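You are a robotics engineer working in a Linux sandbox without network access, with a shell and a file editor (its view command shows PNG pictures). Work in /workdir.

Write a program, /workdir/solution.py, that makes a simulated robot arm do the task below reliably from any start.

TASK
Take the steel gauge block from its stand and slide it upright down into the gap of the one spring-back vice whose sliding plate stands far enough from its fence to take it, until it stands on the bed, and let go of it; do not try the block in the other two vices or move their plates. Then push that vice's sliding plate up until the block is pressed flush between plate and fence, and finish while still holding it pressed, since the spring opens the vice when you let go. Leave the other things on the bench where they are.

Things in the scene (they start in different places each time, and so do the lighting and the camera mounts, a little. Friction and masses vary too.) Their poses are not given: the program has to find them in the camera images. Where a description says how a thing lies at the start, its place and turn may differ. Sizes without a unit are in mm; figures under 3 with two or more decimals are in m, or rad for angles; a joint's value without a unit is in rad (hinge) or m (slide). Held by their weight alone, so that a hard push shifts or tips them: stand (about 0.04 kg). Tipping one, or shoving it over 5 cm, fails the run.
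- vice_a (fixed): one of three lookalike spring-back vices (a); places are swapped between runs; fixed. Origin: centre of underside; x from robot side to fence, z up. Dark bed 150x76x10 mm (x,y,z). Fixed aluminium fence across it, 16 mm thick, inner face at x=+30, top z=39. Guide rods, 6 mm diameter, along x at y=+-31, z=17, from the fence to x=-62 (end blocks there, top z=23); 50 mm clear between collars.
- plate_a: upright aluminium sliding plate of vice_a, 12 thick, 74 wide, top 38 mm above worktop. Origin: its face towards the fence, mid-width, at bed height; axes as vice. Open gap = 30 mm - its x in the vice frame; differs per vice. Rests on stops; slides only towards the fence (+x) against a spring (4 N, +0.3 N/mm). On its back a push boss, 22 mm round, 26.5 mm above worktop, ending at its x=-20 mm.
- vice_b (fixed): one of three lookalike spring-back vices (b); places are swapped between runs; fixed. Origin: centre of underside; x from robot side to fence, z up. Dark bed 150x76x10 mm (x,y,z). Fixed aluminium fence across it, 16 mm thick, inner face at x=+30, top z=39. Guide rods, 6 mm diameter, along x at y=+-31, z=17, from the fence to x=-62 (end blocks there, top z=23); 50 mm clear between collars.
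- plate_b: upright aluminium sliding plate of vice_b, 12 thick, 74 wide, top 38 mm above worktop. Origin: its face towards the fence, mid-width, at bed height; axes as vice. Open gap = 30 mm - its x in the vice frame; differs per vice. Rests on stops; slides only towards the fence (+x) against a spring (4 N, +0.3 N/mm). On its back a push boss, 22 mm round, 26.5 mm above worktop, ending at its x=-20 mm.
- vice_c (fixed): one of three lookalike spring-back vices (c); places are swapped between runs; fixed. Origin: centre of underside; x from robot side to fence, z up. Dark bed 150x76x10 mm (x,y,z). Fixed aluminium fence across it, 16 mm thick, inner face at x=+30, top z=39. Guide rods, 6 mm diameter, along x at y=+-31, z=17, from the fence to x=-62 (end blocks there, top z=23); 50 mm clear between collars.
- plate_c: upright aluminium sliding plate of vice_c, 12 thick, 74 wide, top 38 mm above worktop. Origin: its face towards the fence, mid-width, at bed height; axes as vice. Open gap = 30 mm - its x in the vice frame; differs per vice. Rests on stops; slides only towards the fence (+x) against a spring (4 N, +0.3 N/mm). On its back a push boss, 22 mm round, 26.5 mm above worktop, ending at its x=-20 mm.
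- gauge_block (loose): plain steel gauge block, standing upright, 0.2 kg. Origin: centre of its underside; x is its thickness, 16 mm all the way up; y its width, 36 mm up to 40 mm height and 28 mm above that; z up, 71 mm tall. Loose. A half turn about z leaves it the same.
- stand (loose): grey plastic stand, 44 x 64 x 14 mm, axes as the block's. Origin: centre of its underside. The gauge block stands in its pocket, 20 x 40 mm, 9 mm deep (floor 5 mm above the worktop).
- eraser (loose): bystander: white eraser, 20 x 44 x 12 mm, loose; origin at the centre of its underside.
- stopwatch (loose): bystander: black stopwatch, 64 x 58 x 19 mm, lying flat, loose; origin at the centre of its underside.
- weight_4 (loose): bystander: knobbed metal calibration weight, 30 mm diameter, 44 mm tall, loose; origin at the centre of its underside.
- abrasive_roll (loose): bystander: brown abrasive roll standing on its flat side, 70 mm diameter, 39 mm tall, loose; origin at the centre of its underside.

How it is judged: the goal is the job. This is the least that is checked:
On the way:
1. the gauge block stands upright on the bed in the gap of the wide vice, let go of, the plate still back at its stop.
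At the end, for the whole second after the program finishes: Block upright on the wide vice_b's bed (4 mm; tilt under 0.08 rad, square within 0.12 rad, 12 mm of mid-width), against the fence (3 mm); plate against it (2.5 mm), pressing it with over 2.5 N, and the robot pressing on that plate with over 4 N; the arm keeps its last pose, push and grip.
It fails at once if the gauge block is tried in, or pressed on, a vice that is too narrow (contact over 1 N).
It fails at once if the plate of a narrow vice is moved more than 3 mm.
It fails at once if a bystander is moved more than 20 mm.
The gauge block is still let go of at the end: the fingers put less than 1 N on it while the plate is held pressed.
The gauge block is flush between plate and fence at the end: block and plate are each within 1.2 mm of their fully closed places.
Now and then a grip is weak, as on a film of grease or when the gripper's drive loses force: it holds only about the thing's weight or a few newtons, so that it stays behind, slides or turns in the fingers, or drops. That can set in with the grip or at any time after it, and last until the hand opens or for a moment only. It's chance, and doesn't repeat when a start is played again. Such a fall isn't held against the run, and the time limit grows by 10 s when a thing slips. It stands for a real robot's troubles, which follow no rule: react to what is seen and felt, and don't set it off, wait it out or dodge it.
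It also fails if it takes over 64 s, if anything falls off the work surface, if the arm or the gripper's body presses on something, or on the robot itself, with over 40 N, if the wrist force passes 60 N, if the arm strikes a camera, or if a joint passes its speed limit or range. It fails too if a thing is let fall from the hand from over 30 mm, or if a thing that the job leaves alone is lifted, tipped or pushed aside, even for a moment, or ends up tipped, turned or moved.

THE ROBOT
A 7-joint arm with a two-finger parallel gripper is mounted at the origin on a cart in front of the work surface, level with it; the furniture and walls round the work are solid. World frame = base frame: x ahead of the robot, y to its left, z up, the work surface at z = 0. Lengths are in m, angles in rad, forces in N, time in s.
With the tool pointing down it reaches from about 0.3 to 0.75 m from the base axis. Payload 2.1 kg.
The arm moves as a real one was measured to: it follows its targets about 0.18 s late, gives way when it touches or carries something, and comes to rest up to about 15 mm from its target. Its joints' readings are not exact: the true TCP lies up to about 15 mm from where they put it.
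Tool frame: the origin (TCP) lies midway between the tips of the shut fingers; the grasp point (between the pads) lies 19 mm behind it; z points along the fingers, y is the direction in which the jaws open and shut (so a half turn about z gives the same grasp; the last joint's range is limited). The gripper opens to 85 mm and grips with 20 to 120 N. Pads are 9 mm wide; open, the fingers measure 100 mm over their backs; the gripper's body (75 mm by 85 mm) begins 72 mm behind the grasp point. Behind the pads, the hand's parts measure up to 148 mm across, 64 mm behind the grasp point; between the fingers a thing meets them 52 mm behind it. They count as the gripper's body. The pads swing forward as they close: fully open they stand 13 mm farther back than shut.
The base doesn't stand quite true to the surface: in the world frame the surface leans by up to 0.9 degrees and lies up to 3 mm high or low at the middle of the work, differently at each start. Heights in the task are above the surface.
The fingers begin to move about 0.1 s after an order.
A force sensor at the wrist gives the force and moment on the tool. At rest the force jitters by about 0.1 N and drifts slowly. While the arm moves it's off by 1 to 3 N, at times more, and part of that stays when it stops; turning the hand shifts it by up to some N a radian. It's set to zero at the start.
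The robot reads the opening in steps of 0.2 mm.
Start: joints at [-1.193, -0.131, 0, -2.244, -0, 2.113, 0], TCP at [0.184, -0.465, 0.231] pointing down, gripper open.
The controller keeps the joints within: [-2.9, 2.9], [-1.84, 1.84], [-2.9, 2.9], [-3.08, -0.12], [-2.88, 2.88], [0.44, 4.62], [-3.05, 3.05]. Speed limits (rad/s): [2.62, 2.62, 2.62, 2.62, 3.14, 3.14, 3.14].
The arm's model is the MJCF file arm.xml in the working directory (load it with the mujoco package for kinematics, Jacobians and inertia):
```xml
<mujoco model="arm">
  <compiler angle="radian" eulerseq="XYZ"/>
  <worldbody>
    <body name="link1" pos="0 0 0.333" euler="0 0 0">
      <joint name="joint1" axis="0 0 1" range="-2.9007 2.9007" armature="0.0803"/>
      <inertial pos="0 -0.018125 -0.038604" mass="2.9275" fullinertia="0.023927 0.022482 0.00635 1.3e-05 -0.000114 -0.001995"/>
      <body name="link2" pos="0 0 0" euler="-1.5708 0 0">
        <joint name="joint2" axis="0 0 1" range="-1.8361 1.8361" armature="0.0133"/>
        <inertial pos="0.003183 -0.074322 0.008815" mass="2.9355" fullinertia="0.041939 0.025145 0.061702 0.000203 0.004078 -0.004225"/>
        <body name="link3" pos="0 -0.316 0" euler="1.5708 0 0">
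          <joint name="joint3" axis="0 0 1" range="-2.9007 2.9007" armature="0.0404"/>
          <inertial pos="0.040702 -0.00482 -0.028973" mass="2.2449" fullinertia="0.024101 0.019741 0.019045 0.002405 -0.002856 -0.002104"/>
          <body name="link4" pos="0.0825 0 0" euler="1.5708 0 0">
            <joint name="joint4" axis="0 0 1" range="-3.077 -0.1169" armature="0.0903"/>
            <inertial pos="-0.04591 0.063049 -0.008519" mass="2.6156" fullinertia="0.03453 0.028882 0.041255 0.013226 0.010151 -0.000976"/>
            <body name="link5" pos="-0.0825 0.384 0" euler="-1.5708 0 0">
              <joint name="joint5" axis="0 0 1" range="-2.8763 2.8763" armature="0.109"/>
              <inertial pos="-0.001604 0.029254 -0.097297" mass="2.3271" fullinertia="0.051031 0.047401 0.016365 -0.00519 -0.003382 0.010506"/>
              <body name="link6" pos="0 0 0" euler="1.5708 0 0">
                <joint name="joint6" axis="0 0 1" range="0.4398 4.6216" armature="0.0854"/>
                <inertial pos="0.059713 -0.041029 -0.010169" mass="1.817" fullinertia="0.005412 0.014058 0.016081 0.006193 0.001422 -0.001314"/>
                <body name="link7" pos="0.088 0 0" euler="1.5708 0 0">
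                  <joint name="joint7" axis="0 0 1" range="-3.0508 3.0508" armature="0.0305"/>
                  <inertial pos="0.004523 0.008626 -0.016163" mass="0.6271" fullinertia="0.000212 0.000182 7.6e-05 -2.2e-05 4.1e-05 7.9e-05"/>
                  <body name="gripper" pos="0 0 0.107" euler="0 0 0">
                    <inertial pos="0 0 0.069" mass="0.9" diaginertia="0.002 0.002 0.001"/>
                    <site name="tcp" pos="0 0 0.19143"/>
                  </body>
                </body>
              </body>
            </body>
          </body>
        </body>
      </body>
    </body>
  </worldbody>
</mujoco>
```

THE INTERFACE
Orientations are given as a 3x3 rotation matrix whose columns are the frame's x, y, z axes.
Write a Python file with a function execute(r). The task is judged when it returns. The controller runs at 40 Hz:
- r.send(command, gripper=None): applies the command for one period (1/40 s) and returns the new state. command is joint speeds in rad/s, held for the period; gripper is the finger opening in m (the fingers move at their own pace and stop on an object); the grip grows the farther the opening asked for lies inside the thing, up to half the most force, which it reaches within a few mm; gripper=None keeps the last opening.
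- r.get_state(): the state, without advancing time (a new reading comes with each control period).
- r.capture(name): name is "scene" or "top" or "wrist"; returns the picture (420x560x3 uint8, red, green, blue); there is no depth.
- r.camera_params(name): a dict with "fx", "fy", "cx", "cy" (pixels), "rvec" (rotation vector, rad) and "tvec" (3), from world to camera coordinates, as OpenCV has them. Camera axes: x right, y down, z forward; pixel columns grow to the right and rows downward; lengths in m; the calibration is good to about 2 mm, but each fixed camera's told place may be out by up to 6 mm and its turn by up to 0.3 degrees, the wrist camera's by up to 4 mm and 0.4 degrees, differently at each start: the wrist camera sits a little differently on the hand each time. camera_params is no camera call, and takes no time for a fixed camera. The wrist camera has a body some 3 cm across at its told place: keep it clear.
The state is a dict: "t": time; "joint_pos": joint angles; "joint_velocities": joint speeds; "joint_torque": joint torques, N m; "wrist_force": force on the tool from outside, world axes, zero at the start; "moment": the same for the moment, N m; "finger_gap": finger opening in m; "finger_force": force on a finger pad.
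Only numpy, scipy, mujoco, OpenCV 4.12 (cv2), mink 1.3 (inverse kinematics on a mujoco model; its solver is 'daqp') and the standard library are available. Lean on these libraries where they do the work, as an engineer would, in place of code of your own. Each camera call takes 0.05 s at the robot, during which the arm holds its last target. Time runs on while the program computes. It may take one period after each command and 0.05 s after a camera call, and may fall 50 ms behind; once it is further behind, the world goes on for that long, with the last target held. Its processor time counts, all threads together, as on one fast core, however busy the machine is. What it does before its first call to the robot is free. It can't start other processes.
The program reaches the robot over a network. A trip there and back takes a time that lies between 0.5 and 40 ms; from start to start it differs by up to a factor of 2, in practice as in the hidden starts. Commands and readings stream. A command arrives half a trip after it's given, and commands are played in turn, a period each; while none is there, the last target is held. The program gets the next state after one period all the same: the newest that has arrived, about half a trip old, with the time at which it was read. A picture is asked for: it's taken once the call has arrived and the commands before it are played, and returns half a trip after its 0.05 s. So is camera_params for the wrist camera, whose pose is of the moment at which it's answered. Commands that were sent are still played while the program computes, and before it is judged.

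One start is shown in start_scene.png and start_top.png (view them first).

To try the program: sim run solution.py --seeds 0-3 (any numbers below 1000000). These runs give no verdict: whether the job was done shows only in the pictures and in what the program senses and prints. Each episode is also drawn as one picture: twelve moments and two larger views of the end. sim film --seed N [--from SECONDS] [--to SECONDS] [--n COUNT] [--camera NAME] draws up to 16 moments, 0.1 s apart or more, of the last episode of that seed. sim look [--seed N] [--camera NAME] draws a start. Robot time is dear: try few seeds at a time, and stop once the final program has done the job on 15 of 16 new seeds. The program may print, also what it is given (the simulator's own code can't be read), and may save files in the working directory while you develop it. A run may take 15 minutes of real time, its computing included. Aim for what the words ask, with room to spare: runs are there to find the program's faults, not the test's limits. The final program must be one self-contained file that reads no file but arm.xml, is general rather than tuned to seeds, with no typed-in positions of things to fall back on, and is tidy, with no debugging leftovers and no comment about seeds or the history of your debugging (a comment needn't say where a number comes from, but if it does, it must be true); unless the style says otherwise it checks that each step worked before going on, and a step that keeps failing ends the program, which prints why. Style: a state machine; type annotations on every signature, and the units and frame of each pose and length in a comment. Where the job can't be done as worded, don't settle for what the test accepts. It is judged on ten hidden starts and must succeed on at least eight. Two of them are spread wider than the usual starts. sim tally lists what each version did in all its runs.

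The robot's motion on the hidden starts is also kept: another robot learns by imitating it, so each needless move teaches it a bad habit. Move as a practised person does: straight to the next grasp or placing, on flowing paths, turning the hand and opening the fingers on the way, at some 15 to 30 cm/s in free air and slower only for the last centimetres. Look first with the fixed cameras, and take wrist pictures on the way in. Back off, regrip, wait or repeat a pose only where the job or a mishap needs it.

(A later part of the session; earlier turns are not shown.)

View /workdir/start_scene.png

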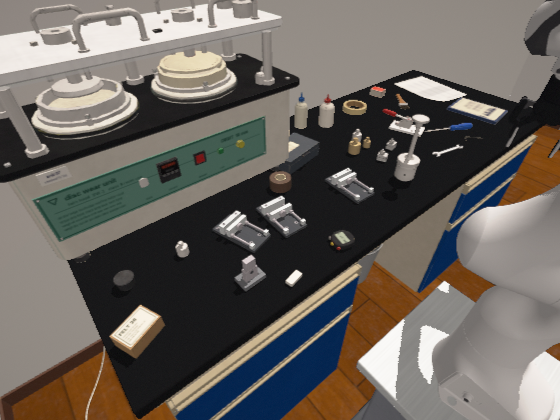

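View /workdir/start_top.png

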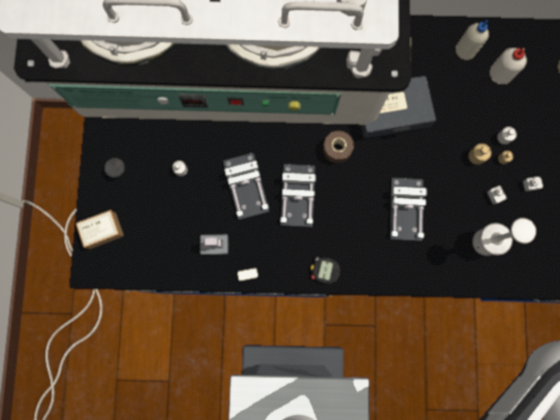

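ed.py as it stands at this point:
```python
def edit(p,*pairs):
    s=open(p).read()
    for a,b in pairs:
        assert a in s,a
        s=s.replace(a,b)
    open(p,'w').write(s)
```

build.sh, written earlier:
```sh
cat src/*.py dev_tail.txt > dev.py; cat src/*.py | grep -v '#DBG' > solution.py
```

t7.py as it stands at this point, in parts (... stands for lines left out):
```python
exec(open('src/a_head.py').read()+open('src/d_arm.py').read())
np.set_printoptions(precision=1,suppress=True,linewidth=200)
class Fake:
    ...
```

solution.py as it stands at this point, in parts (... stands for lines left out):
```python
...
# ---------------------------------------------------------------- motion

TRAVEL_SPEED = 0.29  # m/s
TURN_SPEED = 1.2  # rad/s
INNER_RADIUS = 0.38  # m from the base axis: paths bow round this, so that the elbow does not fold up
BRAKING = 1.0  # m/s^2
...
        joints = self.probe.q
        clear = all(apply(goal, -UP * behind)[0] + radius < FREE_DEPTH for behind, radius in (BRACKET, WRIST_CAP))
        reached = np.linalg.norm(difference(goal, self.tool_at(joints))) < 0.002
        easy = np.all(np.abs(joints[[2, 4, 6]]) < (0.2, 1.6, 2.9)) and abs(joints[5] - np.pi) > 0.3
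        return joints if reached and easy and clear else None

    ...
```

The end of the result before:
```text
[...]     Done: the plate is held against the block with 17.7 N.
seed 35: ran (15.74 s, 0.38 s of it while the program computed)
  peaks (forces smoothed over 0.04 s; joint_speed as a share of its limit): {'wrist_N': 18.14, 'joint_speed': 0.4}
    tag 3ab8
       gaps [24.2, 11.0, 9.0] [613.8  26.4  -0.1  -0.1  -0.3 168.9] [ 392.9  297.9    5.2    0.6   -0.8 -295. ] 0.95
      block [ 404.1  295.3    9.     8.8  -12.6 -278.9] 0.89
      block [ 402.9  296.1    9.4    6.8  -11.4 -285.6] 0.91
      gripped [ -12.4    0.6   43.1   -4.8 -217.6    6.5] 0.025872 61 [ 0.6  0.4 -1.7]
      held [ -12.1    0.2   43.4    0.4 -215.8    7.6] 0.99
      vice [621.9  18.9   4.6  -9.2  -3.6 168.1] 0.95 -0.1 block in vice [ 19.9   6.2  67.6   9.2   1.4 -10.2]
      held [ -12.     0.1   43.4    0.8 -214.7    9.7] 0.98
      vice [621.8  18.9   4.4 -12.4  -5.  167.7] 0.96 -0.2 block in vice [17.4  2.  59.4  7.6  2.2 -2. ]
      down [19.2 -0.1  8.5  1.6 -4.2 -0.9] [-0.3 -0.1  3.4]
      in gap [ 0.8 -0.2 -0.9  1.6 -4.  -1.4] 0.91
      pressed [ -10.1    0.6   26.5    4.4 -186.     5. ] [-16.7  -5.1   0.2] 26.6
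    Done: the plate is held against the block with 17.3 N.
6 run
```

```bash
cd /workdir; python - <<'E'
from ed import edit
edit('src/d_arm.py',("TURN_SPEED = 1.2","TURN_SPEED = 1.0"),("joints[[2, 4, 6]]) < (0.2, 1.6, 2.9)","joints[[2, 4, 5, 6]]) < (0.2, 1.6, 4.42, 2.9)"))
E
sh build.sh; wc -l solution.py; awk 'length>120{print FILENAME": "FNR}' solution.py; grep -n -i -e DBG -e seed -e 'DRAW' -e ' P(' solution.py; sed -n '/-- the job/,$p' solution.py
```

```bash
cd /workdir; sed -n '/-- survey by/,/-- the job/p' solution.py
```

```text
1159 solution.py
963:        """Draw the block straight up, feeling whether the grip holds."""
# ---------------------------------------------------------------- the job

GRIP_HEIGHT = 0.045  # m, block z of the fingertips: just above the shoulders
HOVER_HEIGHT = 0.135  # m, block z of the fingertips where travel blends into descent
APPROACH_OPENING = 0.056  # m
GRIP_OPENING = 0.016  # m: far enough inside the block's neck for the full grip
RELEASE_OPENING = 0.046  # m
FIRM_GRIP = 40.0  # N on a pad; less is a weak grip
CARRY_HEIGHT = 0.070  # m from the bench up to the carried block's underside
PAD_HALF_WIDTH = 0.0045  # m, along tool x
TILT = 0.2  # rad that the hand leans back towards the robot, at least
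MAX_TILT = 0.38  # rad, at most
PRESS_FORCE = 10.0  # N on top of the spring's force
MAX_TRIES = 4  # visits of any one state


class State(Enum):
    """The steps of the job, then those that deal with mishaps."""

    SURVEY = auto()
    APPROACH = auto()
    GRASP = auto()
    LIFT = auto()
    CARRY = auto()
    INSERT = auto()
    RELEASE = auto()
    REACH_BOSS = auto()
    PRESS = auto()
    DONE = auto()
    PUT_BACK = auto()
    LOOK_BELOW = auto()
    SEARCH_BENCH = auto()
    PICK_FALLEN = auto()
    STAND_UP = auto()


class JobFailed(Exception):
    """The job cannot go on; the message says why."""


class Job:
    """The state machine. Each state has a method of its name that returns the next state."""

    def __init__(self, robot: Any) -> None:
        self.robot = robot
        self.arm = Arm(robot)
        self.lens = robot.camera_params("wrist")
        self.home = self.arm.tool  # the tool's start, clear of the fixed cameras' view
        self.slipped = False  # whether the present grip has been weak
        self.weak_periods = 0  # for how long the grip has been weak
        self.bias = np.zeros(3)  # m, world axes: the wrist camera's places less the top camera's
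        self.top: View  # the bench at the start
        self.landmarks: Array  # m: the block's and the vices' places in that picture
        self.mount: Pose  # the wrist camera, tool frame
        self.vice: Vice  # the wide one
        self.vice_shape: Shape
        self.block: Pose  # where it was last known out of the hand
        self.stand: Pose | None  # frame of a block in its pocket; None once the block is elsewhere
        self.held: Pose  # the gripped block, tool frame

    def run(self) -> None:
        """Go through the states until the job is done or one of them keeps failing."""
        state, visits = State.SURVEY, dict.fromkeys(State, 0)
        while state is not State.DONE:
            visits[state] += 1
            if visits[state] > MAX_TRIES:
                raise JobFailed(f"no success after {MAX_TRIES} tries from step {state.name}")
            state = getattr(self, state.name.lower())()

    def mishap(self, what: str, remedy: State) -> State:
        """Report what went wrong and pass on the state that deals with it."""
        print(f"{self.arm.state['t']:.1f} s: {what}")
        return remedy

    # ------------------------------------------------------------ sensing

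    def look(self) -> tuple[View, Body]:
        """A wrist picture, and the hand as it stood when the picture was taken."""
        before = self.arm.state
        picture = self.robot.capture("wrist")
        after = self.arm.state = self.robot.get_state()
        share = 1 - 0.05 / max(after["t"] - before["t"], 0.05)  # it was taken 0.05 s before the later reading
        tool = self.arm.tool_at((1 - share) * np.array(before["joint_pos"]) + share * np.array(after["joint_pos"]))
        return View(picture, self.lens, tool @ self.mount), (hand_shape(before["finger_gap"]), tool)

    def fixed_view(self, name: str) -> View:
        """A picture from a fixed camera."""
        return View(self.robot.capture(name), self.robot.camera_params(name))

    def grip_lost(self) -> bool:
        """Note a weak grip; True if the fingers have closed past the block's neck."""
        self.weak_periods = self.weak_periods + 1 if self.arm.state["finger_force"] < FIRM_GRIP else 0
        self.slipped |= self.weak_periods > 0
        return self.arm.state["finger_gap"] < BLOCK_NECK - 0.007

    def sight_block(self) -> bool:
        """Update the standing block's pose from a wrist picture; False if it is not there."""
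        view, hand = self.look()
        if self.stand is None:
            fit = locate(view, BLOCK, self.block, [hand])
        else:
            stand = locate(view, BLOCK_ON_STAND, self.stand, [hand]).pose
            around = [hand, (STAND, stand)]
            fit = max((refine([view], BLOCK, guess, (0.002, 0.002, 0.0003, 0.003, 0.003, 0.03), around)
                       for guess in (stand, search(view, BLOCK, [stand], 5, around)[0][1])),
                      key=lambda fit: fit.support)
            self.stand = stand
        if fit.support > 0.62:
            self.block = fit.pose
        return fit.support > 0.62

    def sight_held(self, view: View) -> None:
        """Update the block's pose in the fingers from a wrist picture."""
        fit = find_block_in_hand(view.seen_from(self.mount), self.held, self.slipped)
        if fit.support > 0.6:
            self.held = fit.pose

    def sight_vice(self, view: View, others: Sequence[Body]) -> bool:
        """Update the wide vice's pose from a wrist picture; False if it is not recognised."""
        fit = locate(view, self.vice_shape, self.vice.pose, others, PLATE_BOX)
        recognised = fit.support > 0.55 and self.vice.gap - fit.slide > BLOCK_THICKNESS + 0.002
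        if recognised:
            self.vice.pose = fit.pose
        return recognised

    def sight_gap(self) -> bool:
        """Update the poses of the held block and of the vice from one wrist picture."""
        view, hand = self.look()
        self.sight_held(view)
        return self.sight_vice(view, [hand, (BLOCK, hand[1] @ self.held)])

    def stands_in_gap(self, view: View, hand: Body) -> bool:
        """Whether a wrist picture shows the block upright on the bed between plate and fence."""
        around = [hand, (self.vice_shape, self.vice.pose)]
        middle = self.in_gap(BED_TOP)
        guesses = [middle @ pose_of(turn=UP * yaw) for yaw in (-0.12, 0, 0.12)]
        guess = search(view, BLOCK, guesses, 20, around)[0][1]
        fit = refine([view], BLOCK, guess, (0.003, 0.003, 0.003, 0.02, 0.02, 0.05), around)
        offset = np.linalg.inv(middle) @ fit.pose
        return fit.support > 0.6 and lean(offset) < 0.1 and all(np.abs(offset[:3, 3]) < (0.007, 0.011, 0.006))

    # ------------------------------------------------------------ shared moves and poses

    def in_gap(self, height: float) -> Pose:
        """The block upright in the middle of the gap, its underside at this vice z (m)."""
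        return self.vice.pose @ pose_of((FENCE_FACE - self.vice.gap / 2, 0, height))

    def over(self, block: Pose, height: float) -> Pose:
        """The tool at a block z (m), leaning back enough to stay in free space both there and at the gap."""
        behind, radius = BRACKET
        excess = max((place[0, 3] + radius + 0.025 - FREE_DEPTH) / max(place[0, 0], 0.5)
                     for place in (block, self.in_gap(BED_TOP)))  # m
        tilt = np.clip(excess / behind, TILT, MAX_TILT)
        return block @ hand_at((0.012 * np.tan(tilt), 0, height), tilt)  # the pads cross the neck's middle

    def holding(self, block: Pose) -> Pose:
        """The tool pose that gives the held block this pose."""
        return block @ np.linalg.inv(self.held)

    def above_bed(self) -> float:
        """Height (m) of the held block's underside above the wide vice's bed."""
        return float((np.linalg.inv(self.in_gap(BED_TOP)) @ self.arm.tool @ self.held)[2, 3])

    def misses_mouth(self) -> bool:
        """Whether the held block, just above the gap, is about to come down on the plate or the fence."""
        aside, _, above = (np.linalg.inv(self.in_gap(FENCE_TOP)) @ self.arm.tool @ self.held)[:3, 3]  # m, vice axes
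        return 0 < above < 0.005 and abs(aside) > (self.vice.gap - BLOCK_THICKNESS) / 2 - 0.0005

    def first_in_reach(self, tools: Iterable[Pose]) -> tuple[Pose, Array]:
        """The first of some tool poses that the arm can take, with its joint angles (rad)."""
        for tool in tools:
            if (joints := self.arm.posture(tool)) is not None:
                return tool, joints
        raise JobFailed("the fallen block lies where the arm cannot safely get at it")

    def close_on(self, width: float) -> bool:
        """Grip a part of the block that is this wide (m); False if the fingers stop elsewhere."""
        arm = self.arm
        arm.opening = width - (BLOCK_NECK - GRIP_OPENING)
        arm.play(early=-0.8, until=lambda: arm.state["finger_force"] > 3)
        arm.play(early=-0.1)
        self.slipped, self.weak_periods = False, 0
        return abs(arm.state["finger_gap"] - width) < 0.005

    def let_go(self, opening: float) -> None:
        """Open the fingers towards this opening (m), until they are clear of the block."""
        arm, gripped = self.arm, self.arm.state["finger_gap"]
        arm.opening = opening
        if not arm.play(early=-1.0, until=lambda: arm.state["finger_gap"] > min(gripped + 0.008, opening - 0.001)):
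            raise JobFailed("the fingers do not open")

    def set_down(self, block: Pose) -> None:
        """Lower the held block to this pose, slowly at the end, until it is felt to stand; then let go."""
        arm = self.arm
        arm.move(self.holding(moved(block, UP * 0.006)), speed=0.06, overlap=0.3)
        arm.move(self.holding(moved(block, -UP * 0.016)), speed=0.02, overlap=0.5)
        arm.play(early=arm.remaining() - 0.3)
        free = arm.force(6)
        arm.play(until=lambda: (arm.force() - free)[2] > 5)
        arm.ease_off()
        self.let_go(APPROACH_OPENING)

    # ------------------------------------------------------------ the steps of the job

    def survey(self) -> State:
        """Find the wide vice and the block with the fixed cameras, and correct the wrist camera's mount."""
        self.top, scene = self.fixed_view("top"), self.fixed_view("scene")
        mount = wrist_mount(View(self.robot.capture("wrist"), self.lens), self.arm.tool)
        vices = find_vices(self.top)
        block = find_block_on_stand(self.top, scene, vices)
        if mount.support < 0.6:
            return self.mishap("the wrist camera does not show the fingers", State.SURVEY)
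        if not vices or vices[0].gap < BLOCK_THICKNESS + 0.002:
            return self.mishap("no vice with a wide enough gap is seen", State.SURVEY)
        if block.support < 0.5:
            return self.mishap("the block on its stand is not seen", State.SURVEY)
        self.mount, self.vice, self.block, self.stand = mount.pose, vices[0], block.pose, block.pose
        self.vice_shape = vice_shape(self.vice.gap)
        self.landmarks = np.array([thing.pose[:3, 3] for thing in (block, *vices)])
        return State.APPROACH

    def approach(self) -> State:
        """Travel to above the block, and take a first wrist picture on arriving."""
        arm = self.arm
        arm.opening = APPROACH_OPENING
        arm.move(self.over(self.block, HOVER_HEIGHT), overlap=0.25)
        arm.move(moved(arm.path(), -UP * 0.03), overlap=0.35)
        arm.play(early=0.2)
        if not self.sight_block():
            return self.mishap("the block is not where it was expected", State.LOOK_BELOW)
        if not self.bias.any() and self.stand is not None:
            self.bias = self.block[:3, 3] - self.landmarks[0]
            self.vice.pose = moved(self.vice.pose, self.bias)
        return State.GRASP

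    def grasp(self) -> State:
        """Come down round the block's neck, looking once more on the way, and grip it."""
        arm = self.arm
        height = (np.linalg.inv(self.block) @ arm.path())[2, 3]  # m, block z
        arm.correct(self.over(self.block, np.clip(height, GRIP_HEIGHT, GRIP_HEIGHT + 0.05)), 0.5)
        arm.move(self.over(self.block, GRIP_HEIGHT), speed=0.07, overlap=0.5)
        arm.play(early=0.65)
        if self.sight_block():
            arm.fine_correct(self.over(self.block, GRIP_HEIGHT), np.zeros(3))
        arm.play()
        arm.play(early=-0.6, until=lambda: arm.arrived(0.003))
        if not self.close_on(BLOCK_NECK):
            return self.mishap("the fingers did not close on the block's neck", State.LOOK_BELOW)
        if arm.state["finger_force"] < FIRM_GRIP:
            self.let_go(RELEASE_OPENING)
            return self.mishap("the grip is weak", State.GRASP)
        self.held = squared_in_jaws(np.linalg.inv(arm.tool) @ self.block)
        return State.LIFT

    def lift(self) -> State:
        """Draw the block straight up, feeling whether the grip holds."""
        self.arm.move(moved(self.arm.path(), UP * (CARRY_HEIGHT - 0.005)), speed=0.16)
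        if self.arm.play(early=0.3, until=lambda: self.grip_lost() or self.weak_periods > 2):
            return self.mishap("the grip gave way in the lift", State.PUT_BACK)
        return State.CARRY

    def carry(self) -> State:
        """Carry the block to above the wide vice, and sight the gap on arriving."""
        arm = self.arm
        arm.move(self.holding(self.in_gap(CARRY_HEIGHT)), overlap=0.3)
        if arm.play(until=lambda: self.grip_lost() or self.slipped):
            arm.correct(moved(arm.path(), UP * 0.015), 0.6)  # a block that has slid hangs lower
        if arm.play(until=self.grip_lost):
            return self.mishap("the block slipped out of the fingers", State.LOOK_BELOW)
        if not self.sight_gap():
            return self.mishap("the vice is not recognised from above", State.CARRY)
        return State.INSERT

    def insert(self) -> State:
        """Line the block up as it sinks towards the gap, and slide it down until the bed is felt."""
        arm, depth = self.arm, BED_TOP - 0.014  # m, vice z at which to give up feeling for the bed
        arm.correct(self.holding(self.in_gap(CARRY_HEIGHT - 0.004)), 0.5)
        arm.move(self.holding(self.in_gap(BED_TOP + 0.005)), speed=0.045, overlap=0.45)
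        arm.move(self.holding(self.in_gap(depth)), speed=0.02, overlap=0.5)
        lost = arm.play(early=arm.remaining() - 0.6, until=self.grip_lost)
        if not lost:
            self.sight_gap()
            error = np.linalg.inv(self.in_gap(depth)) @ arm.path() @ self.held
            if lean(error) > 0.07 or np.linalg.norm(error[:2, 3]) > 0.004:
                arm.halt()
                return self.mishap("the block is out of line with the gap", State.INSERT)
            arm.fine_correct(self.holding(self.in_gap(depth)), self.held[:3, 3])
            free = arm.force(8)
            arm.play(until=lambda: self.grip_lost() or self.misses_mouth()
                     or (arm.force() - free)[2] > (3 if self.above_bed() < 0.003 else 5))
        arm.ease_off()
        if self.grip_lost():
            return self.mishap("the block slipped out of the fingers", State.LOOK_BELOW)
        if self.slipped or abs(self.above_bed()) > 0.004:
            self.slipped = True
            self.sight_held(self.look()[0])
        if self.above_bed() > 0.006:
            arm.move(moved(arm.path(), UP * (CARRY_HEIGHT - BED_TOP - self.above_bed())), speed=0.1)
            arm.play()
            return self.mishap("the block stopped short of the bed", State.CARRY)
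        return State.RELEASE

    def release(self) -> State:
        """Let go of the block and see that it stands."""
        self.let_go(RELEASE_OPENING)
        if not self.stands_in_gap(*self.look()):
            return self.mishap("the block is not seen standing in the gap", State.LOOK_BELOW)
        return State.REACH_BOSS

    def reach_boss(self) -> State:
        """Swing back over the plate and down behind its boss, shutting the fingers on the way."""
        arm = self.arm
        behind = FENCE_FACE - self.vice.gap - BOSS_DEPTH - PAD_HALF_WIDTH - 0.009  # m, vice x
        arm.move(self.vice.pose @ hand_at((behind, 0, FENCE_TOP + 0.018), TILT), speed=0.11, overlap=0.1)
        arm.move(self.vice.pose @ hand_at((behind, 0, BOSS_HEIGHT - 0.001), TILT), speed=0.08, overlap=0.3)
        arm.play(early=0.55)
        arm.opening = 0.0
        free = arm.force(12)
        if arm.play(early=0.15, until=lambda: (arm.force() - free)[2] > 8):
            arm.ease_off()
            return self.mishap("the fingers met something behind the plate", State.LOOK_BELOW)
        return State.PRESS

    def press(self) -> State:
        """Push the plate up against the block and build up a steady force, which the arm then keeps."""
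        arm, ahead = self.arm, self.vice.pose[:3, 0]
        shut = FENCE_FACE - BLOCK_THICKNESS - BOSS_DEPTH - PAD_HALF_WIDTH  # m, vice x of the tool
        wanted = 4 + 300 * (self.vice.gap - BLOCK_THICKNESS) + PRESS_FORCE  # N
        arm.move(self.vice.pose @ hand_at((shut, 0, BOSS_HEIGHT - 0.001), TILT), speed=0.025, overlap=0.15)
        arm.play(early=arm.remaining() - 0.4)
        free, arm.yielding = arm.force(8), ahead
        thrust, push, steady = 0.0, 0.0, 0.0  # N ordered, N felt, s for which that has been enough
        for _ in range(round(5 / PERIOD)):
            push = (free - arm.force()) @ ahead
            steady = steady + PERIOD if push > (wanted - 2 if steady else wanted) else 0.0
            if steady > 0.35 and arm.remaining() <= 0:
                break
            if not steady and (thrust or push > 3 or arm.remaining() <= 0):
                thrust = min(thrust + 14 * PERIOD, wanted + 12)
            arm.thrust = thrust * ahead
            arm.step()
        short = shut - (np.linalg.inv(self.vice.pose) @ arm.tool)[0, 3]  # m, along vice x
        if steady and abs(short) < 0.005:
            print(f"Done: the plate is held against the block with {push:.1f} N.")
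            return State.DONE
        arm.thrust, arm.yielding = np.zeros(3), np.zeros(3)
        arm.move(moved(arm.path(), -ahead * 0.018), speed=0.025)
        arm.play()
        return self.mishap(f"the plate stopped {short / MM:.1f} mm short, at {push:.1f} N", State.LOOK_BELOW)

    # ------------------------------------------------------------ dealing with mishaps

    def put_back(self) -> State:
        """Return a weakly held block to where it stood, to grip it anew."""
        self.arm.brake()
        if self.arm.play(early=-0.15, until=self.grip_lost):
            return State.LOOK_BELOW
        self.set_down(self.block)
        return State.GRASP if self.sight_block() else State.LOOK_BELOW

    def look_below(self) -> State:
        """Open and raise the hand, and see whether the block stands below it: in the gap or where it was."""
        arm = self.arm
        arm.brake()
        self.let_go(RELEASE_OPENING)
        arm.move(moved(arm.path(), UP * max(self.bias[2] + 0.115 - arm.path()[2, 3], 0)), speed=0.15)
        arm.play(early=-0.2)
        arm.opening = APPROACH_OPENING
        if np.linalg.norm((arm.tool - self.vice.pose)[:2, 3]) < 0.08:
            view, hand = self.look()
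            if self.sight_vice(view, [hand, (BLOCK, self.in_gap(BED_TOP))]) and self.stands_in_gap(view, hand):
                arm.move(self.in_gap(BED_TOP) @ hand_at((-0.04, 0, 0.085), TILT), speed=0.15)
                return State.REACH_BOSS
        if np.linalg.norm((arm.tool - self.block)[:2, 3]) < 0.08 and self.sight_block():
            return State.GRASP
        return State.SEARCH_BENCH

    def search_bench(self) -> State:
        """Clear the top camera's view to see where the block went, then look at it from close above."""
        arm = self.arm
        arm.move(moved(arm.path(), UP * (self.home - arm.path())[2, 3]))
        arm.move(self.home, overlap=0.3)
        arm.play()
        place = find_change(self.top, self.fixed_view("top"), self.landmarks[0]) + self.bias
        arm.move(self.first_in_reach([self.over(outward(place), 0.125)])[0])
        arm.play(early=-0.25)
        view, hand = self.look()
        fit = find_fallen_block(view, place, hand)
        if fit.support < 0.7:
            raise JobFailed("the block is lost, or lies in a way that is not recognised")
        self.block, self.stand = fit.pose, None
        if lean(self.block) > 0.4:
            return State.PICK_FALLEN
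        self.block = facing_ahead(self.block)
        return State.APPROACH

    def pick_fallen(self) -> State:
        """Grip the lying block by its neck, the hand leaning over its top end."""
        arm = self.arm
        quarters = min(range(4), key=lambda k: (self.block @ pose_of(turn=UP * k * np.pi / 2))[2, 0])
        lying = self.block @ pose_of(turn=UP * quarters * np.pi / 2)  # the block's frame, turned to have x down
        width, depth = (BLOCK_THICKNESS, 0.008) if quarters % 2 else (BLOCK_NECK, 0.003)  # m, its y and x
        grips = [lying @ hand_at((depth, 0, 0.049), tilt) @ flip
                 for tilt, flip in product((0.95, 1.1, 0.7, 0.6, 1.22), (np.eye(4), HALF_TURN))]
        above, joints = self.first_in_reach(moved(grip, UP * 0.07) for grip in grips if arm.posture(grip) is not None)
        arm.opening = width + 0.024
        arm.swing(joints)
        arm.play(early=-0.25)
        view, hand = self.look()
        fit = locate(view, BLOCK, self.block, [hand])
        if fit.support < 0.6:
            return self.mishap("the fallen block is not seen from close by", State.LOOK_BELOW)
        grip, self.block = fit.pose @ np.linalg.inv(self.block) @ moved(above, -UP * 0.07), fit.pose
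        arm.correct(moved(grip, UP * 0.06), 0.5)
        arm.move(grip, speed=0.05, overlap=0.3)
        free = arm.force(6)
        if arm.play(early=-0.2, until=lambda: (arm.force() - free)[2] > 6):
            arm.ease_off()
            arm.move(moved(arm.path(), UP * 0.003))
        if not self.close_on(width):
            return self.mishap("the fingers did not close on the fallen block", State.LOOK_BELOW)
        self.held = np.linalg.inv(arm.tool) @ self.block
        return State.STAND_UP

    def stand_up(self) -> State:
        """Turn the block upright in the air and stand it on a bare part of the bench."""
        arm, gripped = self.arm, self.arm.state["finger_gap"]
        spot = outward(find_free_spot(self.top, self.landmarks, self.block[:3, 3]) + self.bias)
        yaw = -np.arctan2(self.held[2, 1], self.held[2, 0])  # rad: the fingers then point away from the robot
        tool, joints = self.first_in_reach([self.holding(spot @ pose_of(UP * 0.08, UP * (yaw + aside)))
                                            for aside in (0, 0.3, -0.3, 0.6, -0.6, 0.9, -0.9)])
        upright = moved(tool @ self.held, -UP * 0.08)
        arm.move(moved(arm.path(), UP * 0.10), speed=0.12)
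        arm.swing(joints)
        arm.move(moved(tool, -UP * 0.05), speed=0.1)
        if arm.play(early=0.3, until=lambda: arm.state["finger_gap"] < gripped - 0.005):
            return self.mishap("the block slipped out of the fingers", State.LOOK_BELOW)
        self.set_down(upright)
        landed = arm.tool @ self.held
        self.block = facing_ahead(moved(upright, (landed - upright)[:3, 3] * (1, 1, 0)))
        arm.move(moved(arm.path(), UP * 0.08), speed=0.12)
        arm.swing(self.first_in_reach([self.over(self.block, HOVER_HEIGHT)])[1])
        return State.APPROACH


def execute(r: Any) -> None:
    """Do the job on robot r, or print why it could not be done."""
    cv2.setNumThreads(1)
    try:
        Job(r).run()
    except JobFailed as reason:
        print(f"Stopped: {reason}.")
```

```text
# ---------------------------------------------------------------- survey by the fixed cameras

CELL = 0.0025  # m, side of a cell in a plan of the bench
PLAN_X = np.arange(0.27, 0.80, CELL)  # m, world: the stretch ahead that the arm reaches
PLAN_Y = np.arange(-0.58, 0.58, CELL)  # m, world


@dataclass
class Vice:
    """A vice's pose and open gap (m)."""

    pose: Pose
    gap: float


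def plan_view(view: View, height: float) -> Array:
    """The picture laid flat on the world plane z = height (m), its highlights compressed."""
    x, y = np.meshgrid(PLAN_X, PLAN_Y, indexing="ij")
    pixels = view.project(np.dstack([x, y, np.full_like(x, height)])).astype(np.float32)
    return np.sqrt(cv2.remap(view.grey, pixels, None, cv2.INTER_LINEAR, borderMode=cv2.BORDER_REPLICATE))


def best_matches(plan: Array, patches: Sequence[Sequence[float]], yaws: Array, count: int) -> list[Pose]:
    """The count separate poses at z = 0 where the plan looks most like the patches.

    A patch is (x0, x1, y0, y1, shade), mm in the thing's frame; the first is the background.
    """
    half = int(np.hypot(patches[0][1], patches[0][3]) * MM / CELL)
    x, y = np.mgrid[-half:half + 1, -half:half + 1] * CELL / MM
    plan = cv2.copyMakeBorder(plan, half, half, half, half, cv2.BORDER_REPLICATE)
    scores = []
    for yaw in yaws:
        u, v = x * np.cos(yaw) + y * np.sin(yaw), y * np.cos(yaw) - x * np.sin(yaw)
        template = np.full(x.shape, np.nan, np.float32)
        for x0, x1, y0, y1, shade in patches:
            template[(u > x0) & (u < x1) & (v > y0) & (v < y1)] = shade
        template = np.nan_to_num(template - np.nanmean(template))
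        scores.append(cv2.matchTemplate(plan, template / np.abs(template).sum(), cv2.TM_CCORR))
    best = np.max(scores, axis=0)
    poses = []
    for _ in range(count):
        column, row = cv2.minMaxLoc(best)[3]
        yaw = yaws[np.argmax([score[row, column] for score in scores])]
        poses.append(pose_of((PLAN_X[row], PLAN_Y[column], 0), UP * yaw))
        cv2.circle(best, (column, row), int(0.75 * half), float(best.min()), -1)
    return poses


def measure_gap(top: View, vice: Pose) -> float:
    """A vice's open gap (m), from the spacing of the bright tops of its fence and plate."""
    step = 0.25  # mm
    along = np.arange(-35, 60, step)  # mm, vice x
    x, y = np.meshgrid(along, [-22, -19, -16, 16, 19, 22])  # mm: between the boss and the rods
    profile = top.sample(top.project(apply(vice, np.dstack([x, y, np.full_like(x, 38.5)]) * MM))).mean(0)
    slope = gaussian_filter1d(profile, 1 / step, order=1)

    def bar_start(width: float, low: float, high: float) -> float:
        """Vice x (mm), between low and high, where a bright bar of this width (mm) begins."""
        contrast = np.maximum(slope, 0) * np.maximum(-np.roll(slope, -int(width / step)), 0)
        return along[np.argmax(contrast * ((along > low) & (along < high)))]

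    fence = bar_start(16, 25, 35)
    return (fence - bar_start(12, -30, fence - 15) - 12) * MM


FROM_AFAR = (0.01, 0.01, 0.001, 0.002, 0.002, 0.1)  # m, rad: spread of a level thing in a fixed camera


def find_vices(top: View) -> list[Vice]:
    """The three vices, widest gap first."""
    patches = [(-85, 85, -47, 47, 0), (-75, 75, -38, 38, 0.55), (-67, 30, 27, 36, 0.9),
               (-67, 30, -36, -27, 0.9), (-5, 20, -37, 37, 0.75), (30, 46, -38, 38, 1)]
    guesses = best_matches(plan_view(top, 0.025), patches, np.arange(-0.96, 0.97, 0.08), 7)
    shape = vice_shape(BLOCK_THICKNESS)
    shape.keep(shape.owners != PLATE_BOX)  # the plate's place is not known yet
    fits = sorted((refine([top], shape, guess, FROM_AFAR) for guess in guesses), key=lambda fit: -fit.support)
    vices = [Vice(fit.pose, measure_gap(top, fit.pose)) for fit in fits[:3] if fit.support > 0.5]
    return sorted(vices, key=lambda vice: -vice.gap)


def find_block_on_stand(top: View, scene: View, vices: Sequence[Vice]) -> Fit:
    """The block in its stand: the stand-sized patch whose edges suit both fixed cameras best."""
    plan = plan_view(top, 0.014)
    plan = np.minimum(plan, np.median(plan) + 5)  # grey counts as much as white
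    patches = [(-31, 31, -41, 41, 0), (-22, 22, -32, 32, 1)]
    fits = []
    for guess in best_matches(plan, patches, np.arange(-np.pi / 2, np.pi / 2, 0.13), 16):
        if all(np.any(np.abs((np.linalg.inv(vice.pose) @ guess)[:2, 3]) > (0.08, 0.045)) for vice in vices):
            above = refine([top], BLOCK_ON_STAND, moved(guess, UP * 0.005), FROM_AFAR)
            aslant = refine([scene], BLOCK_ON_STAND, search(scene, BLOCK_ON_STAND, [above.pose], 10)[0][1], FROM_AFAR)
            fits.append(Fit(above.pose, (above.support + aslant.support) / 2, 0.0))
    return max(fits, key=lambda fit: fit.support, default=Fit(np.eye(4), 0.0, 0.0))


def find_change(before: View, after: View, stand: Array) -> Array:
    """Where something new lies on the bench (m, world); the stand's place if nothing does."""
    old, new = plan_view(before, 0.02), plan_view(after, 0.02)
    change = cv2.GaussianBlur(np.abs(new - np.polyval(np.polyfit(old.ravel(), new.ravel(), 1), old)), None, 5)
    change[np.hypot(PLAN_X[:, None] - stand[0], PLAN_Y - stand[1]) < 0.04] = 0
    _, most, _, (column, row) = cv2.minMaxLoc(change)
    return np.array([PLAN_X[row], PLAN_Y[column], 0]) if most > np.median(change) + 0.5 else stand * (1, 1, 0)


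def find_free_spot(top: View, landmarks: Array, near: Array) -> Array:
    """A bare place (m, world) among landmarks known to be on the bench, with room for a leaning hand."""
    plan = plan_view(top, 0.02)
    room = cv2.distanceTransform((plan < np.median(plan) + 2.5).astype(np.uint8), cv2.DIST_L2, 5) * CELL
    x, y = np.meshgrid(PLAN_X, PLAN_Y, indexing="ij")
    low, high = landmarks.min(0) - 0.04, landmarks.max(0) + 0.04
    allowed = (x > low[0]) & (x < high[0]) & (y > low[1]) & (y < high[1]) & (np.hypot(x, y) > 0.53)
    merit = np.minimum(room, 0.08) - 0.05 * np.hypot(x - near[0], y - near[1]) - ~allowed
    best = np.unravel_index(merit.argmax(), merit.shape)
    return np.array([x[best], y[best], 0])


# ---------------------------------------------------------------- the block in wrist pictures

def find_block_in_hand(view: View, held: Pose, slipped: bool) -> Fit:
    """The gripped block's pose, from the last one known. The view and both poses are in the tool frame."""
    fingers = [(hand_shape(BLOCK_NECK + 0.002), np.eye(4))]
    unmoved = refine([view], BLOCK, held, (0.0005, 0.0005, 0.0005, 0.002, 0.002, 0.01), fingers)
    starts = [held]
    if slipped or unmoved.support < 0.72:
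        pads = pose_of((0, 0, -0.008))  # tool frame: the block turns about this
        guesses = [moved(pads, UP * slide, (0, pitch, 0)) @ np.linalg.inv(pads) @ squared_in_jaws(held)
                   for slide, pitch in product(np.arange(-0.008, 0.021, 0.004), np.arange(-0.27, 0.28, 0.09))]
        starts += [squared_in_jaws(pose) for _, pose in search(view, BLOCK, guesses, 10, fingers)[:5]]
    shifted = max((refine([view], BLOCK, start, (0.002, 0.0007, 0.003, 0.005, 0.04, 0.02), fingers)
                   for start in starts), key=lambda fit: fit.support)
    return shifted if shifted.support > unmoved.support + (0.02 if slipped else 0.12) else unmoved


def find_fallen_block(view: View, place: Array, hand: Body) -> Fit:
    """The block near a place on the bench (m, world): standing, flat or on its side, perhaps on something."""
    rests = [((0, 0, 0), 0.0355, np.pi), ((0, np.pi / 2, 0), 0.008, 2 * np.pi), ((np.pi / 2, 0, 0), 0.018, 2 * np.pi)]
    fits = []
    for turn, middle, yaw_range in rests:  # rad; m from the support to the block's middle; rad
        guesses = [pose_of(place + UP * (middle + support), UP * yaw) @ pose_of(turn=turn) @ pose_of(-UP * 0.0355)
                   for yaw, support in product(np.arange(0, yaw_range, 0.1), (0, 0.018, 0.036))]
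        for _, pose in search(view, BLOCK, guesses, 45, [hand])[:6]:
            for _ in range(2):
                fit = refine([view], BLOCK, pose, (0.01, 0.01, 0.01, 0.03, 0.03, 0.1), [hand])
                pose = fit.pose
            fits.append(fit)
    return max(fits, key=lambda fit: fit.support)


# ---------------------------------------------------------------- motion

TRAVEL_SPEED = 0.29  # m/s
TURN_SPEED = 1.0  # rad/s
INNER_RADIUS = 0.38  # m from the base axis: paths bow round this, so that the elbow does not fold up
BRAKING = 1.0  # m/s^2
JOINT_SPEED = 1.8  # rad/s at most
FREE_DEPTH = 0.715  # m, world x: the arm stays short of this, clear of the machine at the back of the bench
BRACKET = (0.20, 0.09)  # m behind the fingertips (tool z) and m of radius: the widest part of the wrist
WRIST_CAP = (0.37, 0.05)  # m, likewise: the wrist's far end
PREVIEW = 3  # periods of path that are known ahead of the point being commanded
LAG = PREVIEW + 4  # periods by which the readings follow the path, give or take the network
POSE_GAIN = 0.8  # share of the pose error that is added to the target
TRIM_RATE = 3.5  # 1/s: how fast a lasting pose error is integrated into the target
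TRIM_LIMIT = np.array([0.02, 0.02, 0.02, 0.08, 0.08, 0.08])  # m and rad, world axes

# The arm's servo as springs, dampers and dry friction, fitted to logged free motion.
JOINT_STIFFNESS = np.array([40, 53, 31, 21, 76, 64, 25])  # N m/rad
JOINT_DAMPING = np.array([6.5, 9.6, 3.2, 6.0, 8.8, 7.0, 3.6])  # N m s/rad
JOINT_FRICTION = np.array([0.6, 1.3, 0.5, 1.2, 2.1, 1.2, 1.0])  # N m
TOOL_STIFFNESS = np.repeat([330, 21], 3)  # N/m and N m/rad
TOOL_DAMPING = np.repeat([27, 2.6], 3)  # N s/m and N m s/rad


@dataclass
class Stroke:
    """A smooth change of the tool's pose. Strokes that overlap in time add up to a flowing path."""

    change: Array  # shift (m) and turn (rad), world axes
    start: float  # s on the path's clock
    duration: float  # s
    bow: Array | float = 0.0  # m, world axes: how far its middle lies off the straight line

    def share(self, clock: float) -> float:
        """How much of it is done: raised-cosine speed ramps on either side of a cruise."""
        ramp = min(0.5, self.duration / 2)
        time = min(max(clock - self.start, 0.0), self.duration)

        def run_up(span: float) -> float:
            """Way made in span s from rest, in seconds of cruise."""
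            rising = min(max(span, 0.0), ramp)
            return (rising - ramp / np.pi * np.sin(np.pi * rising / ramp)) / 2 + max(span - ramp, 0.0)

        return (run_up(time) - run_up(time - self.duration + ramp)) / (self.duration - ramp)


class Arm:
    """Plays strokes of the tool through inverse kinematics and trims out sag and stiction."""

    def __init__(self, robot: Any) -> None:
        self.robot = robot
        model = mujoco.MjModel.from_xml_path("arm.xml")
        self.target = mink.Configuration(model)
        self.probe = mink.Configuration(model)
        self.tool_task = mink.FrameTask("tcp", "site", position_cost=1.0, orientation_cost=0.3)
        self.elbow_task = mink.PostureTask(model, cost=[0, 0, 0.01, 0, 0, 0, 0])
        self.limits = [mink.ConfigurationLimit(model, min_distance_from_limits=0.06)]
        self.state = robot.get_state()
        self.sent = np.array(self.state["joint_pos"])  # rad: the controller's joint target
        self.target.update(self.sent)
        self.elbow_task.set_target(self.sent)
        self.tool = self.tool_at(self.state["joint_pos"])  # where the joint readings put the tool
        self.base = self.tool  # the path's pose without the strokes still under way
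        self.strokes: list[Stroke] = []
        self.clock = 0.0  # s of path played
        self.history = deque([self.target.q] * (LAG + 1), maxlen=LAG + 1)  # rad: the path, newest first
        self.forces = deque([np.zeros(3)], maxlen=12)  # N, world axes
        self.trim = np.zeros(6)  # m and rad, world axes
        self.heading = np.zeros(7)  # -1 to 1: the way each joint was last asked to turn
        self.yielding = np.zeros(3)  # unit world direction along which errors go uncorrected, or zero
        self.thrust = np.zeros(3)  # N, world axes: force that the tool is to exert
        self.opening: float | None = None  # m, ordered

    def tool_at(self, joints: Array) -> Pose:
        """The tool's pose at these joint angles (rad)."""
        self.probe.update(np.array(joints))
        return self.probe.get_transform_frame_to_world("tcp", "site").as_matrix()

    def force(self, periods: int = 3) -> Array:
        """The wrist force (N, world axes), averaged over the last periods."""
        return np.mean(list(self.forces)[-periods:], axis=0)

    def path(self, clock: float = np.inf) -> Pose:
        """The path's pose at a time on its clock; by default its end."""
        pose = self.base
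        for stroke in self.strokes:
            share = stroke.share(clock)
            pose = moved(pose, share * (stroke.change[:3] + 4 * (1 - share) * stroke.bow), share * stroke.change[3:])
        return pose

    def remaining(self) -> float:
        """Seconds of path left."""
        return max((stroke.start + stroke.duration - self.clock for stroke in self.strokes), default=0.0)

    def move(self, goal: Pose, speed: float = TRAVEL_SPEED, overlap: float = 0.0) -> None:
        """Extend the path to the goal at speed (m/s), beginning overlap s before its present end."""
        end = self.path()
        change = difference(goal, end)
        base_turn = np.arctan2(goal[1, 3], goal[0, 3]) - np.arctan2(end[1, 3], end[0, 3])  # rad
        wrist_turn = np.linalg.norm(change[3:] - UP * base_turn)  # rad
        cruise = max(np.linalg.norm(change[:3]) / speed, wrist_turn / TURN_SPEED, 0.25)  # s
        middle = (goal + end)[:3, 3] * (0.5, 0.5, 0)
        radius = min(INNER_RADIUS, np.linalg.norm(goal[:2, 3]), np.linalg.norm(end[:2, 3]))  # m
        bow = middle * max(radius / np.linalg.norm(middle) - 1, 0)
        start = self.clock + max(self.remaining() - overlap, 0.0)
        self.strokes.append(Stroke(change, start, cruise + min(cruise, 0.5), bow))

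    def correct(self, goal: Pose, duration: float = 0.4) -> None:
        """Bend the path at once, over duration s, so that it ends at the goal."""
        self.strokes.append(Stroke(difference(goal, self.path()), self.clock, duration))

    def fine_correct(self, goal: Pose, point: Array) -> None:
        """Like correct, but without turning the hand: only a point (m, tool frame) is brought to its goal."""
        self.correct(moved(self.path(), apply(goal, point) - apply(self.path(), point)), 0.3)

    def halt(self) -> None:
        """Drop the rest of the path."""
        self.base, self.strokes = self.path(self.clock), []

    def ease_off(self) -> None:
        """Stop after coming down on something, and take back the depth that the tool could not follow."""
        self.halt()
        self.correct(moved(self.base, UP * (self.tool[2, 3] - self.base[2, 3])), 0.2)

    def feedforward(self, jacobian: Array) -> Array:
        """The joint target (rad) that makes the servo follow the path."""
        after, now, before = (self.history[k * PREVIEW] for k in range(3))
        turning = self.history[1] - self.history[2]
        self.heading = np.clip(self.heading + np.clip(turning / 0.0003, -0.35, 0.35), -1, 1)
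        stiffness = np.diag(JOINT_STIFFNESS) + jacobian.T * TOOL_STIFFNESS @ jacobian
        damping = np.diag(JOINT_DAMPING) + jacobian.T * TOOL_DAMPING @ jacobian
        span = PREVIEW * PERIOD  # s
        torque = (self.target.get_inertia_matrix() @ (after - 2 * now + before) / span ** 2
                  + damping @ (after - before) / (2 * span) + 0.8 * JOINT_FRICTION * self.heading
                  + jacobian[:3].T @ self.thrust)
        return now + np.linalg.solve(stiffness, torque)

    def feedback(self, jacobian: Array) -> Array:
        """The change of joint target (rad) that works off the tool's error; a little early or late is none."""
        due, stride = self.history[LAG], self.history[LAG - 1] - self.history[LAG]  # rad
        ahead = (self.state["joint_pos"] - due) @ stride / (stride @ stride + 1e-12)  # periods
        error = difference(self.tool_at(due + np.clip(ahead, -2, 2) * stride), self.tool)
        error[:3] -= self.yielding * (self.yielding @ error[:3])
        speed = np.linalg.norm(jacobian[:3] @ self.state["joint_velocities"])  # m/s
        rate = TRIM_RATE / (1 + (speed / 0.1) ** 2)  # errors at speed pass by themselves
        if not self.thrust.any():  # errors in contact would wind the trim up
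            self.trim = np.clip(self.trim + rate * PERIOD * error, -TRIM_LIMIT, TRIM_LIMIT)
        return np.linalg.lstsq(jacobian, self.trim + POSE_GAIN * error, rcond=0.02)[0]

    def reach(self, joints: mink.Configuration, goal: Pose, rounds: int) -> None:
        """Change the joints by some rounds of inverse kinematics towards a tool pose."""
        self.tool_task.set_target(mink.SE3.from_matrix(goal))
        for _ in range(rounds):
            velocity = mink.solve_ik(joints, [self.tool_task, self.elbow_task], PERIOD, "daqp",
                                     damping=1e-4, limits=self.limits)
            joints.integrate_inplace(velocity / max(1.0, np.abs(velocity).max() / JOINT_SPEED), PERIOD)

    def posture(self, goal: Pose) -> Array | None:
        """Joint angles (rad) for a tool pose; None if out of reach, or the wrist is too far out or near straight."""
        axes = (np.linalg.inv(outward(goal[:3, 3])) @ goal)[:3, :3]
        self.probe.update(np.array([np.arctan2(goal[1, 3], goal[0, 3]), 0.3, 0, -2.3, 0, 2.6 + np.arcsin(axes[0, 2]),
                                    np.clip(np.arctan2(-axes[0, 1], -axes[1, 1]), -2.8, 2.8)]))
        self.reach(self.probe, goal, 50)
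        joints = self.probe.q
        clear = all(apply(goal, -UP * behind)[0] + radius < FREE_DEPTH for behind, radius in (BRACKET, WRIST_CAP))
        reached = np.linalg.norm(difference(goal, self.tool_at(joints))) < 0.002
        easy = np.all(np.abs(joints[[2, 4, 5, 6]]) < (0.2, 1.6, 4.42, 2.9)) and abs(joints[5] - np.pi) > 0.3
        return joints if reached and easy and clear else None

    def command(self) -> None:
        """Send one period's joint speeds for the path's newest joint angles, and take the readings."""
        self.history.appendleft(self.target.q)
        axes = self.tool_at(self.target.q)[:3, :3]
        jacobian = np.kron(np.eye(2), axes) @ self.target.get_frame_jacobian("tcp", "site")  # world axes
        speeds = (self.feedforward(jacobian) + self.feedback(jacobian) - self.sent) / PERIOD
        speeds /= max(1.0, np.abs(speeds).max() / JOINT_SPEED)
        self.sent += speeds * PERIOD
        self.state = self.robot.send(speeds, self.opening)
        self.tool = self.tool_at(self.state["joint_pos"])
        self.forces.append(np.array(self.state["wrist_force"]))

    def step(self, pace: float = 1.0) -> None:
        """Play one control period, at a share of the path's own pace."""
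        self.clock += pace * PERIOD
        if self.remaining() <= 0:
            self.halt()
        self.reach(self.target, self.path(self.clock), 2)
        self.command()

    def swing(self, joints: Array) -> None:
        """Finish the path, then blend to these joint angles (rad), which is safe through a straight wrist."""
        self.play()
        start = self.target.q
        heights = [self.tool_at(angles)[2, 3] for angles in (start, joints)]  # m, world z
        timing = Stroke(np.zeros(6), 0.0, np.abs(joints - start).max() / TURN_SPEED + 0.5)
        for time in np.arange(PERIOD, timing.duration + PERIOD, PERIOD):
            angles = start + (joints - start) * timing.share(time)
            for _ in range(3):  # the shoulder keeps the tool from dipping
                x, y, z = self.tool_at(angles)[:3, 3]
                angles[1] += (z - np.interp(timing.share(time), (0, 1), heights)) / np.hypot(x, y)
            self.target.update(angles)
            self.command()
        self.base, self.strokes = self.tool_at(joints), []

    def brake(self) -> None:
        """Slow to a stop along the path and drop the rest of it."""
        speed = np.linalg.norm(difference(self.path(self.clock + PERIOD), self.path(self.clock))[:3]) / PERIOD
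        for pace in np.linspace(1, 0, 4 + int(speed / BRAKING / PERIOD)):
            self.step(pace)
        self.halt()

    def play(self, early: float = 0.0, until: Callable[[], bool] | None = None) -> bool:
        """Play the path up to early s before its end (negative: past it); True if until stopped it."""
        for _ in range(round((self.remaining() - early) / PERIOD)):
            self.step()
            if until is not None and until():
                return True
        return False

    def arrived(self, tolerance: float) -> bool:
        """Whether the tool is within tolerance (m) of the path's end."""
        return bool(np.linalg.norm(self.path()[:3, 3] - self.tool[:3, 3]) < tolerance)


# ---------------------------------------------------------------- the job
```

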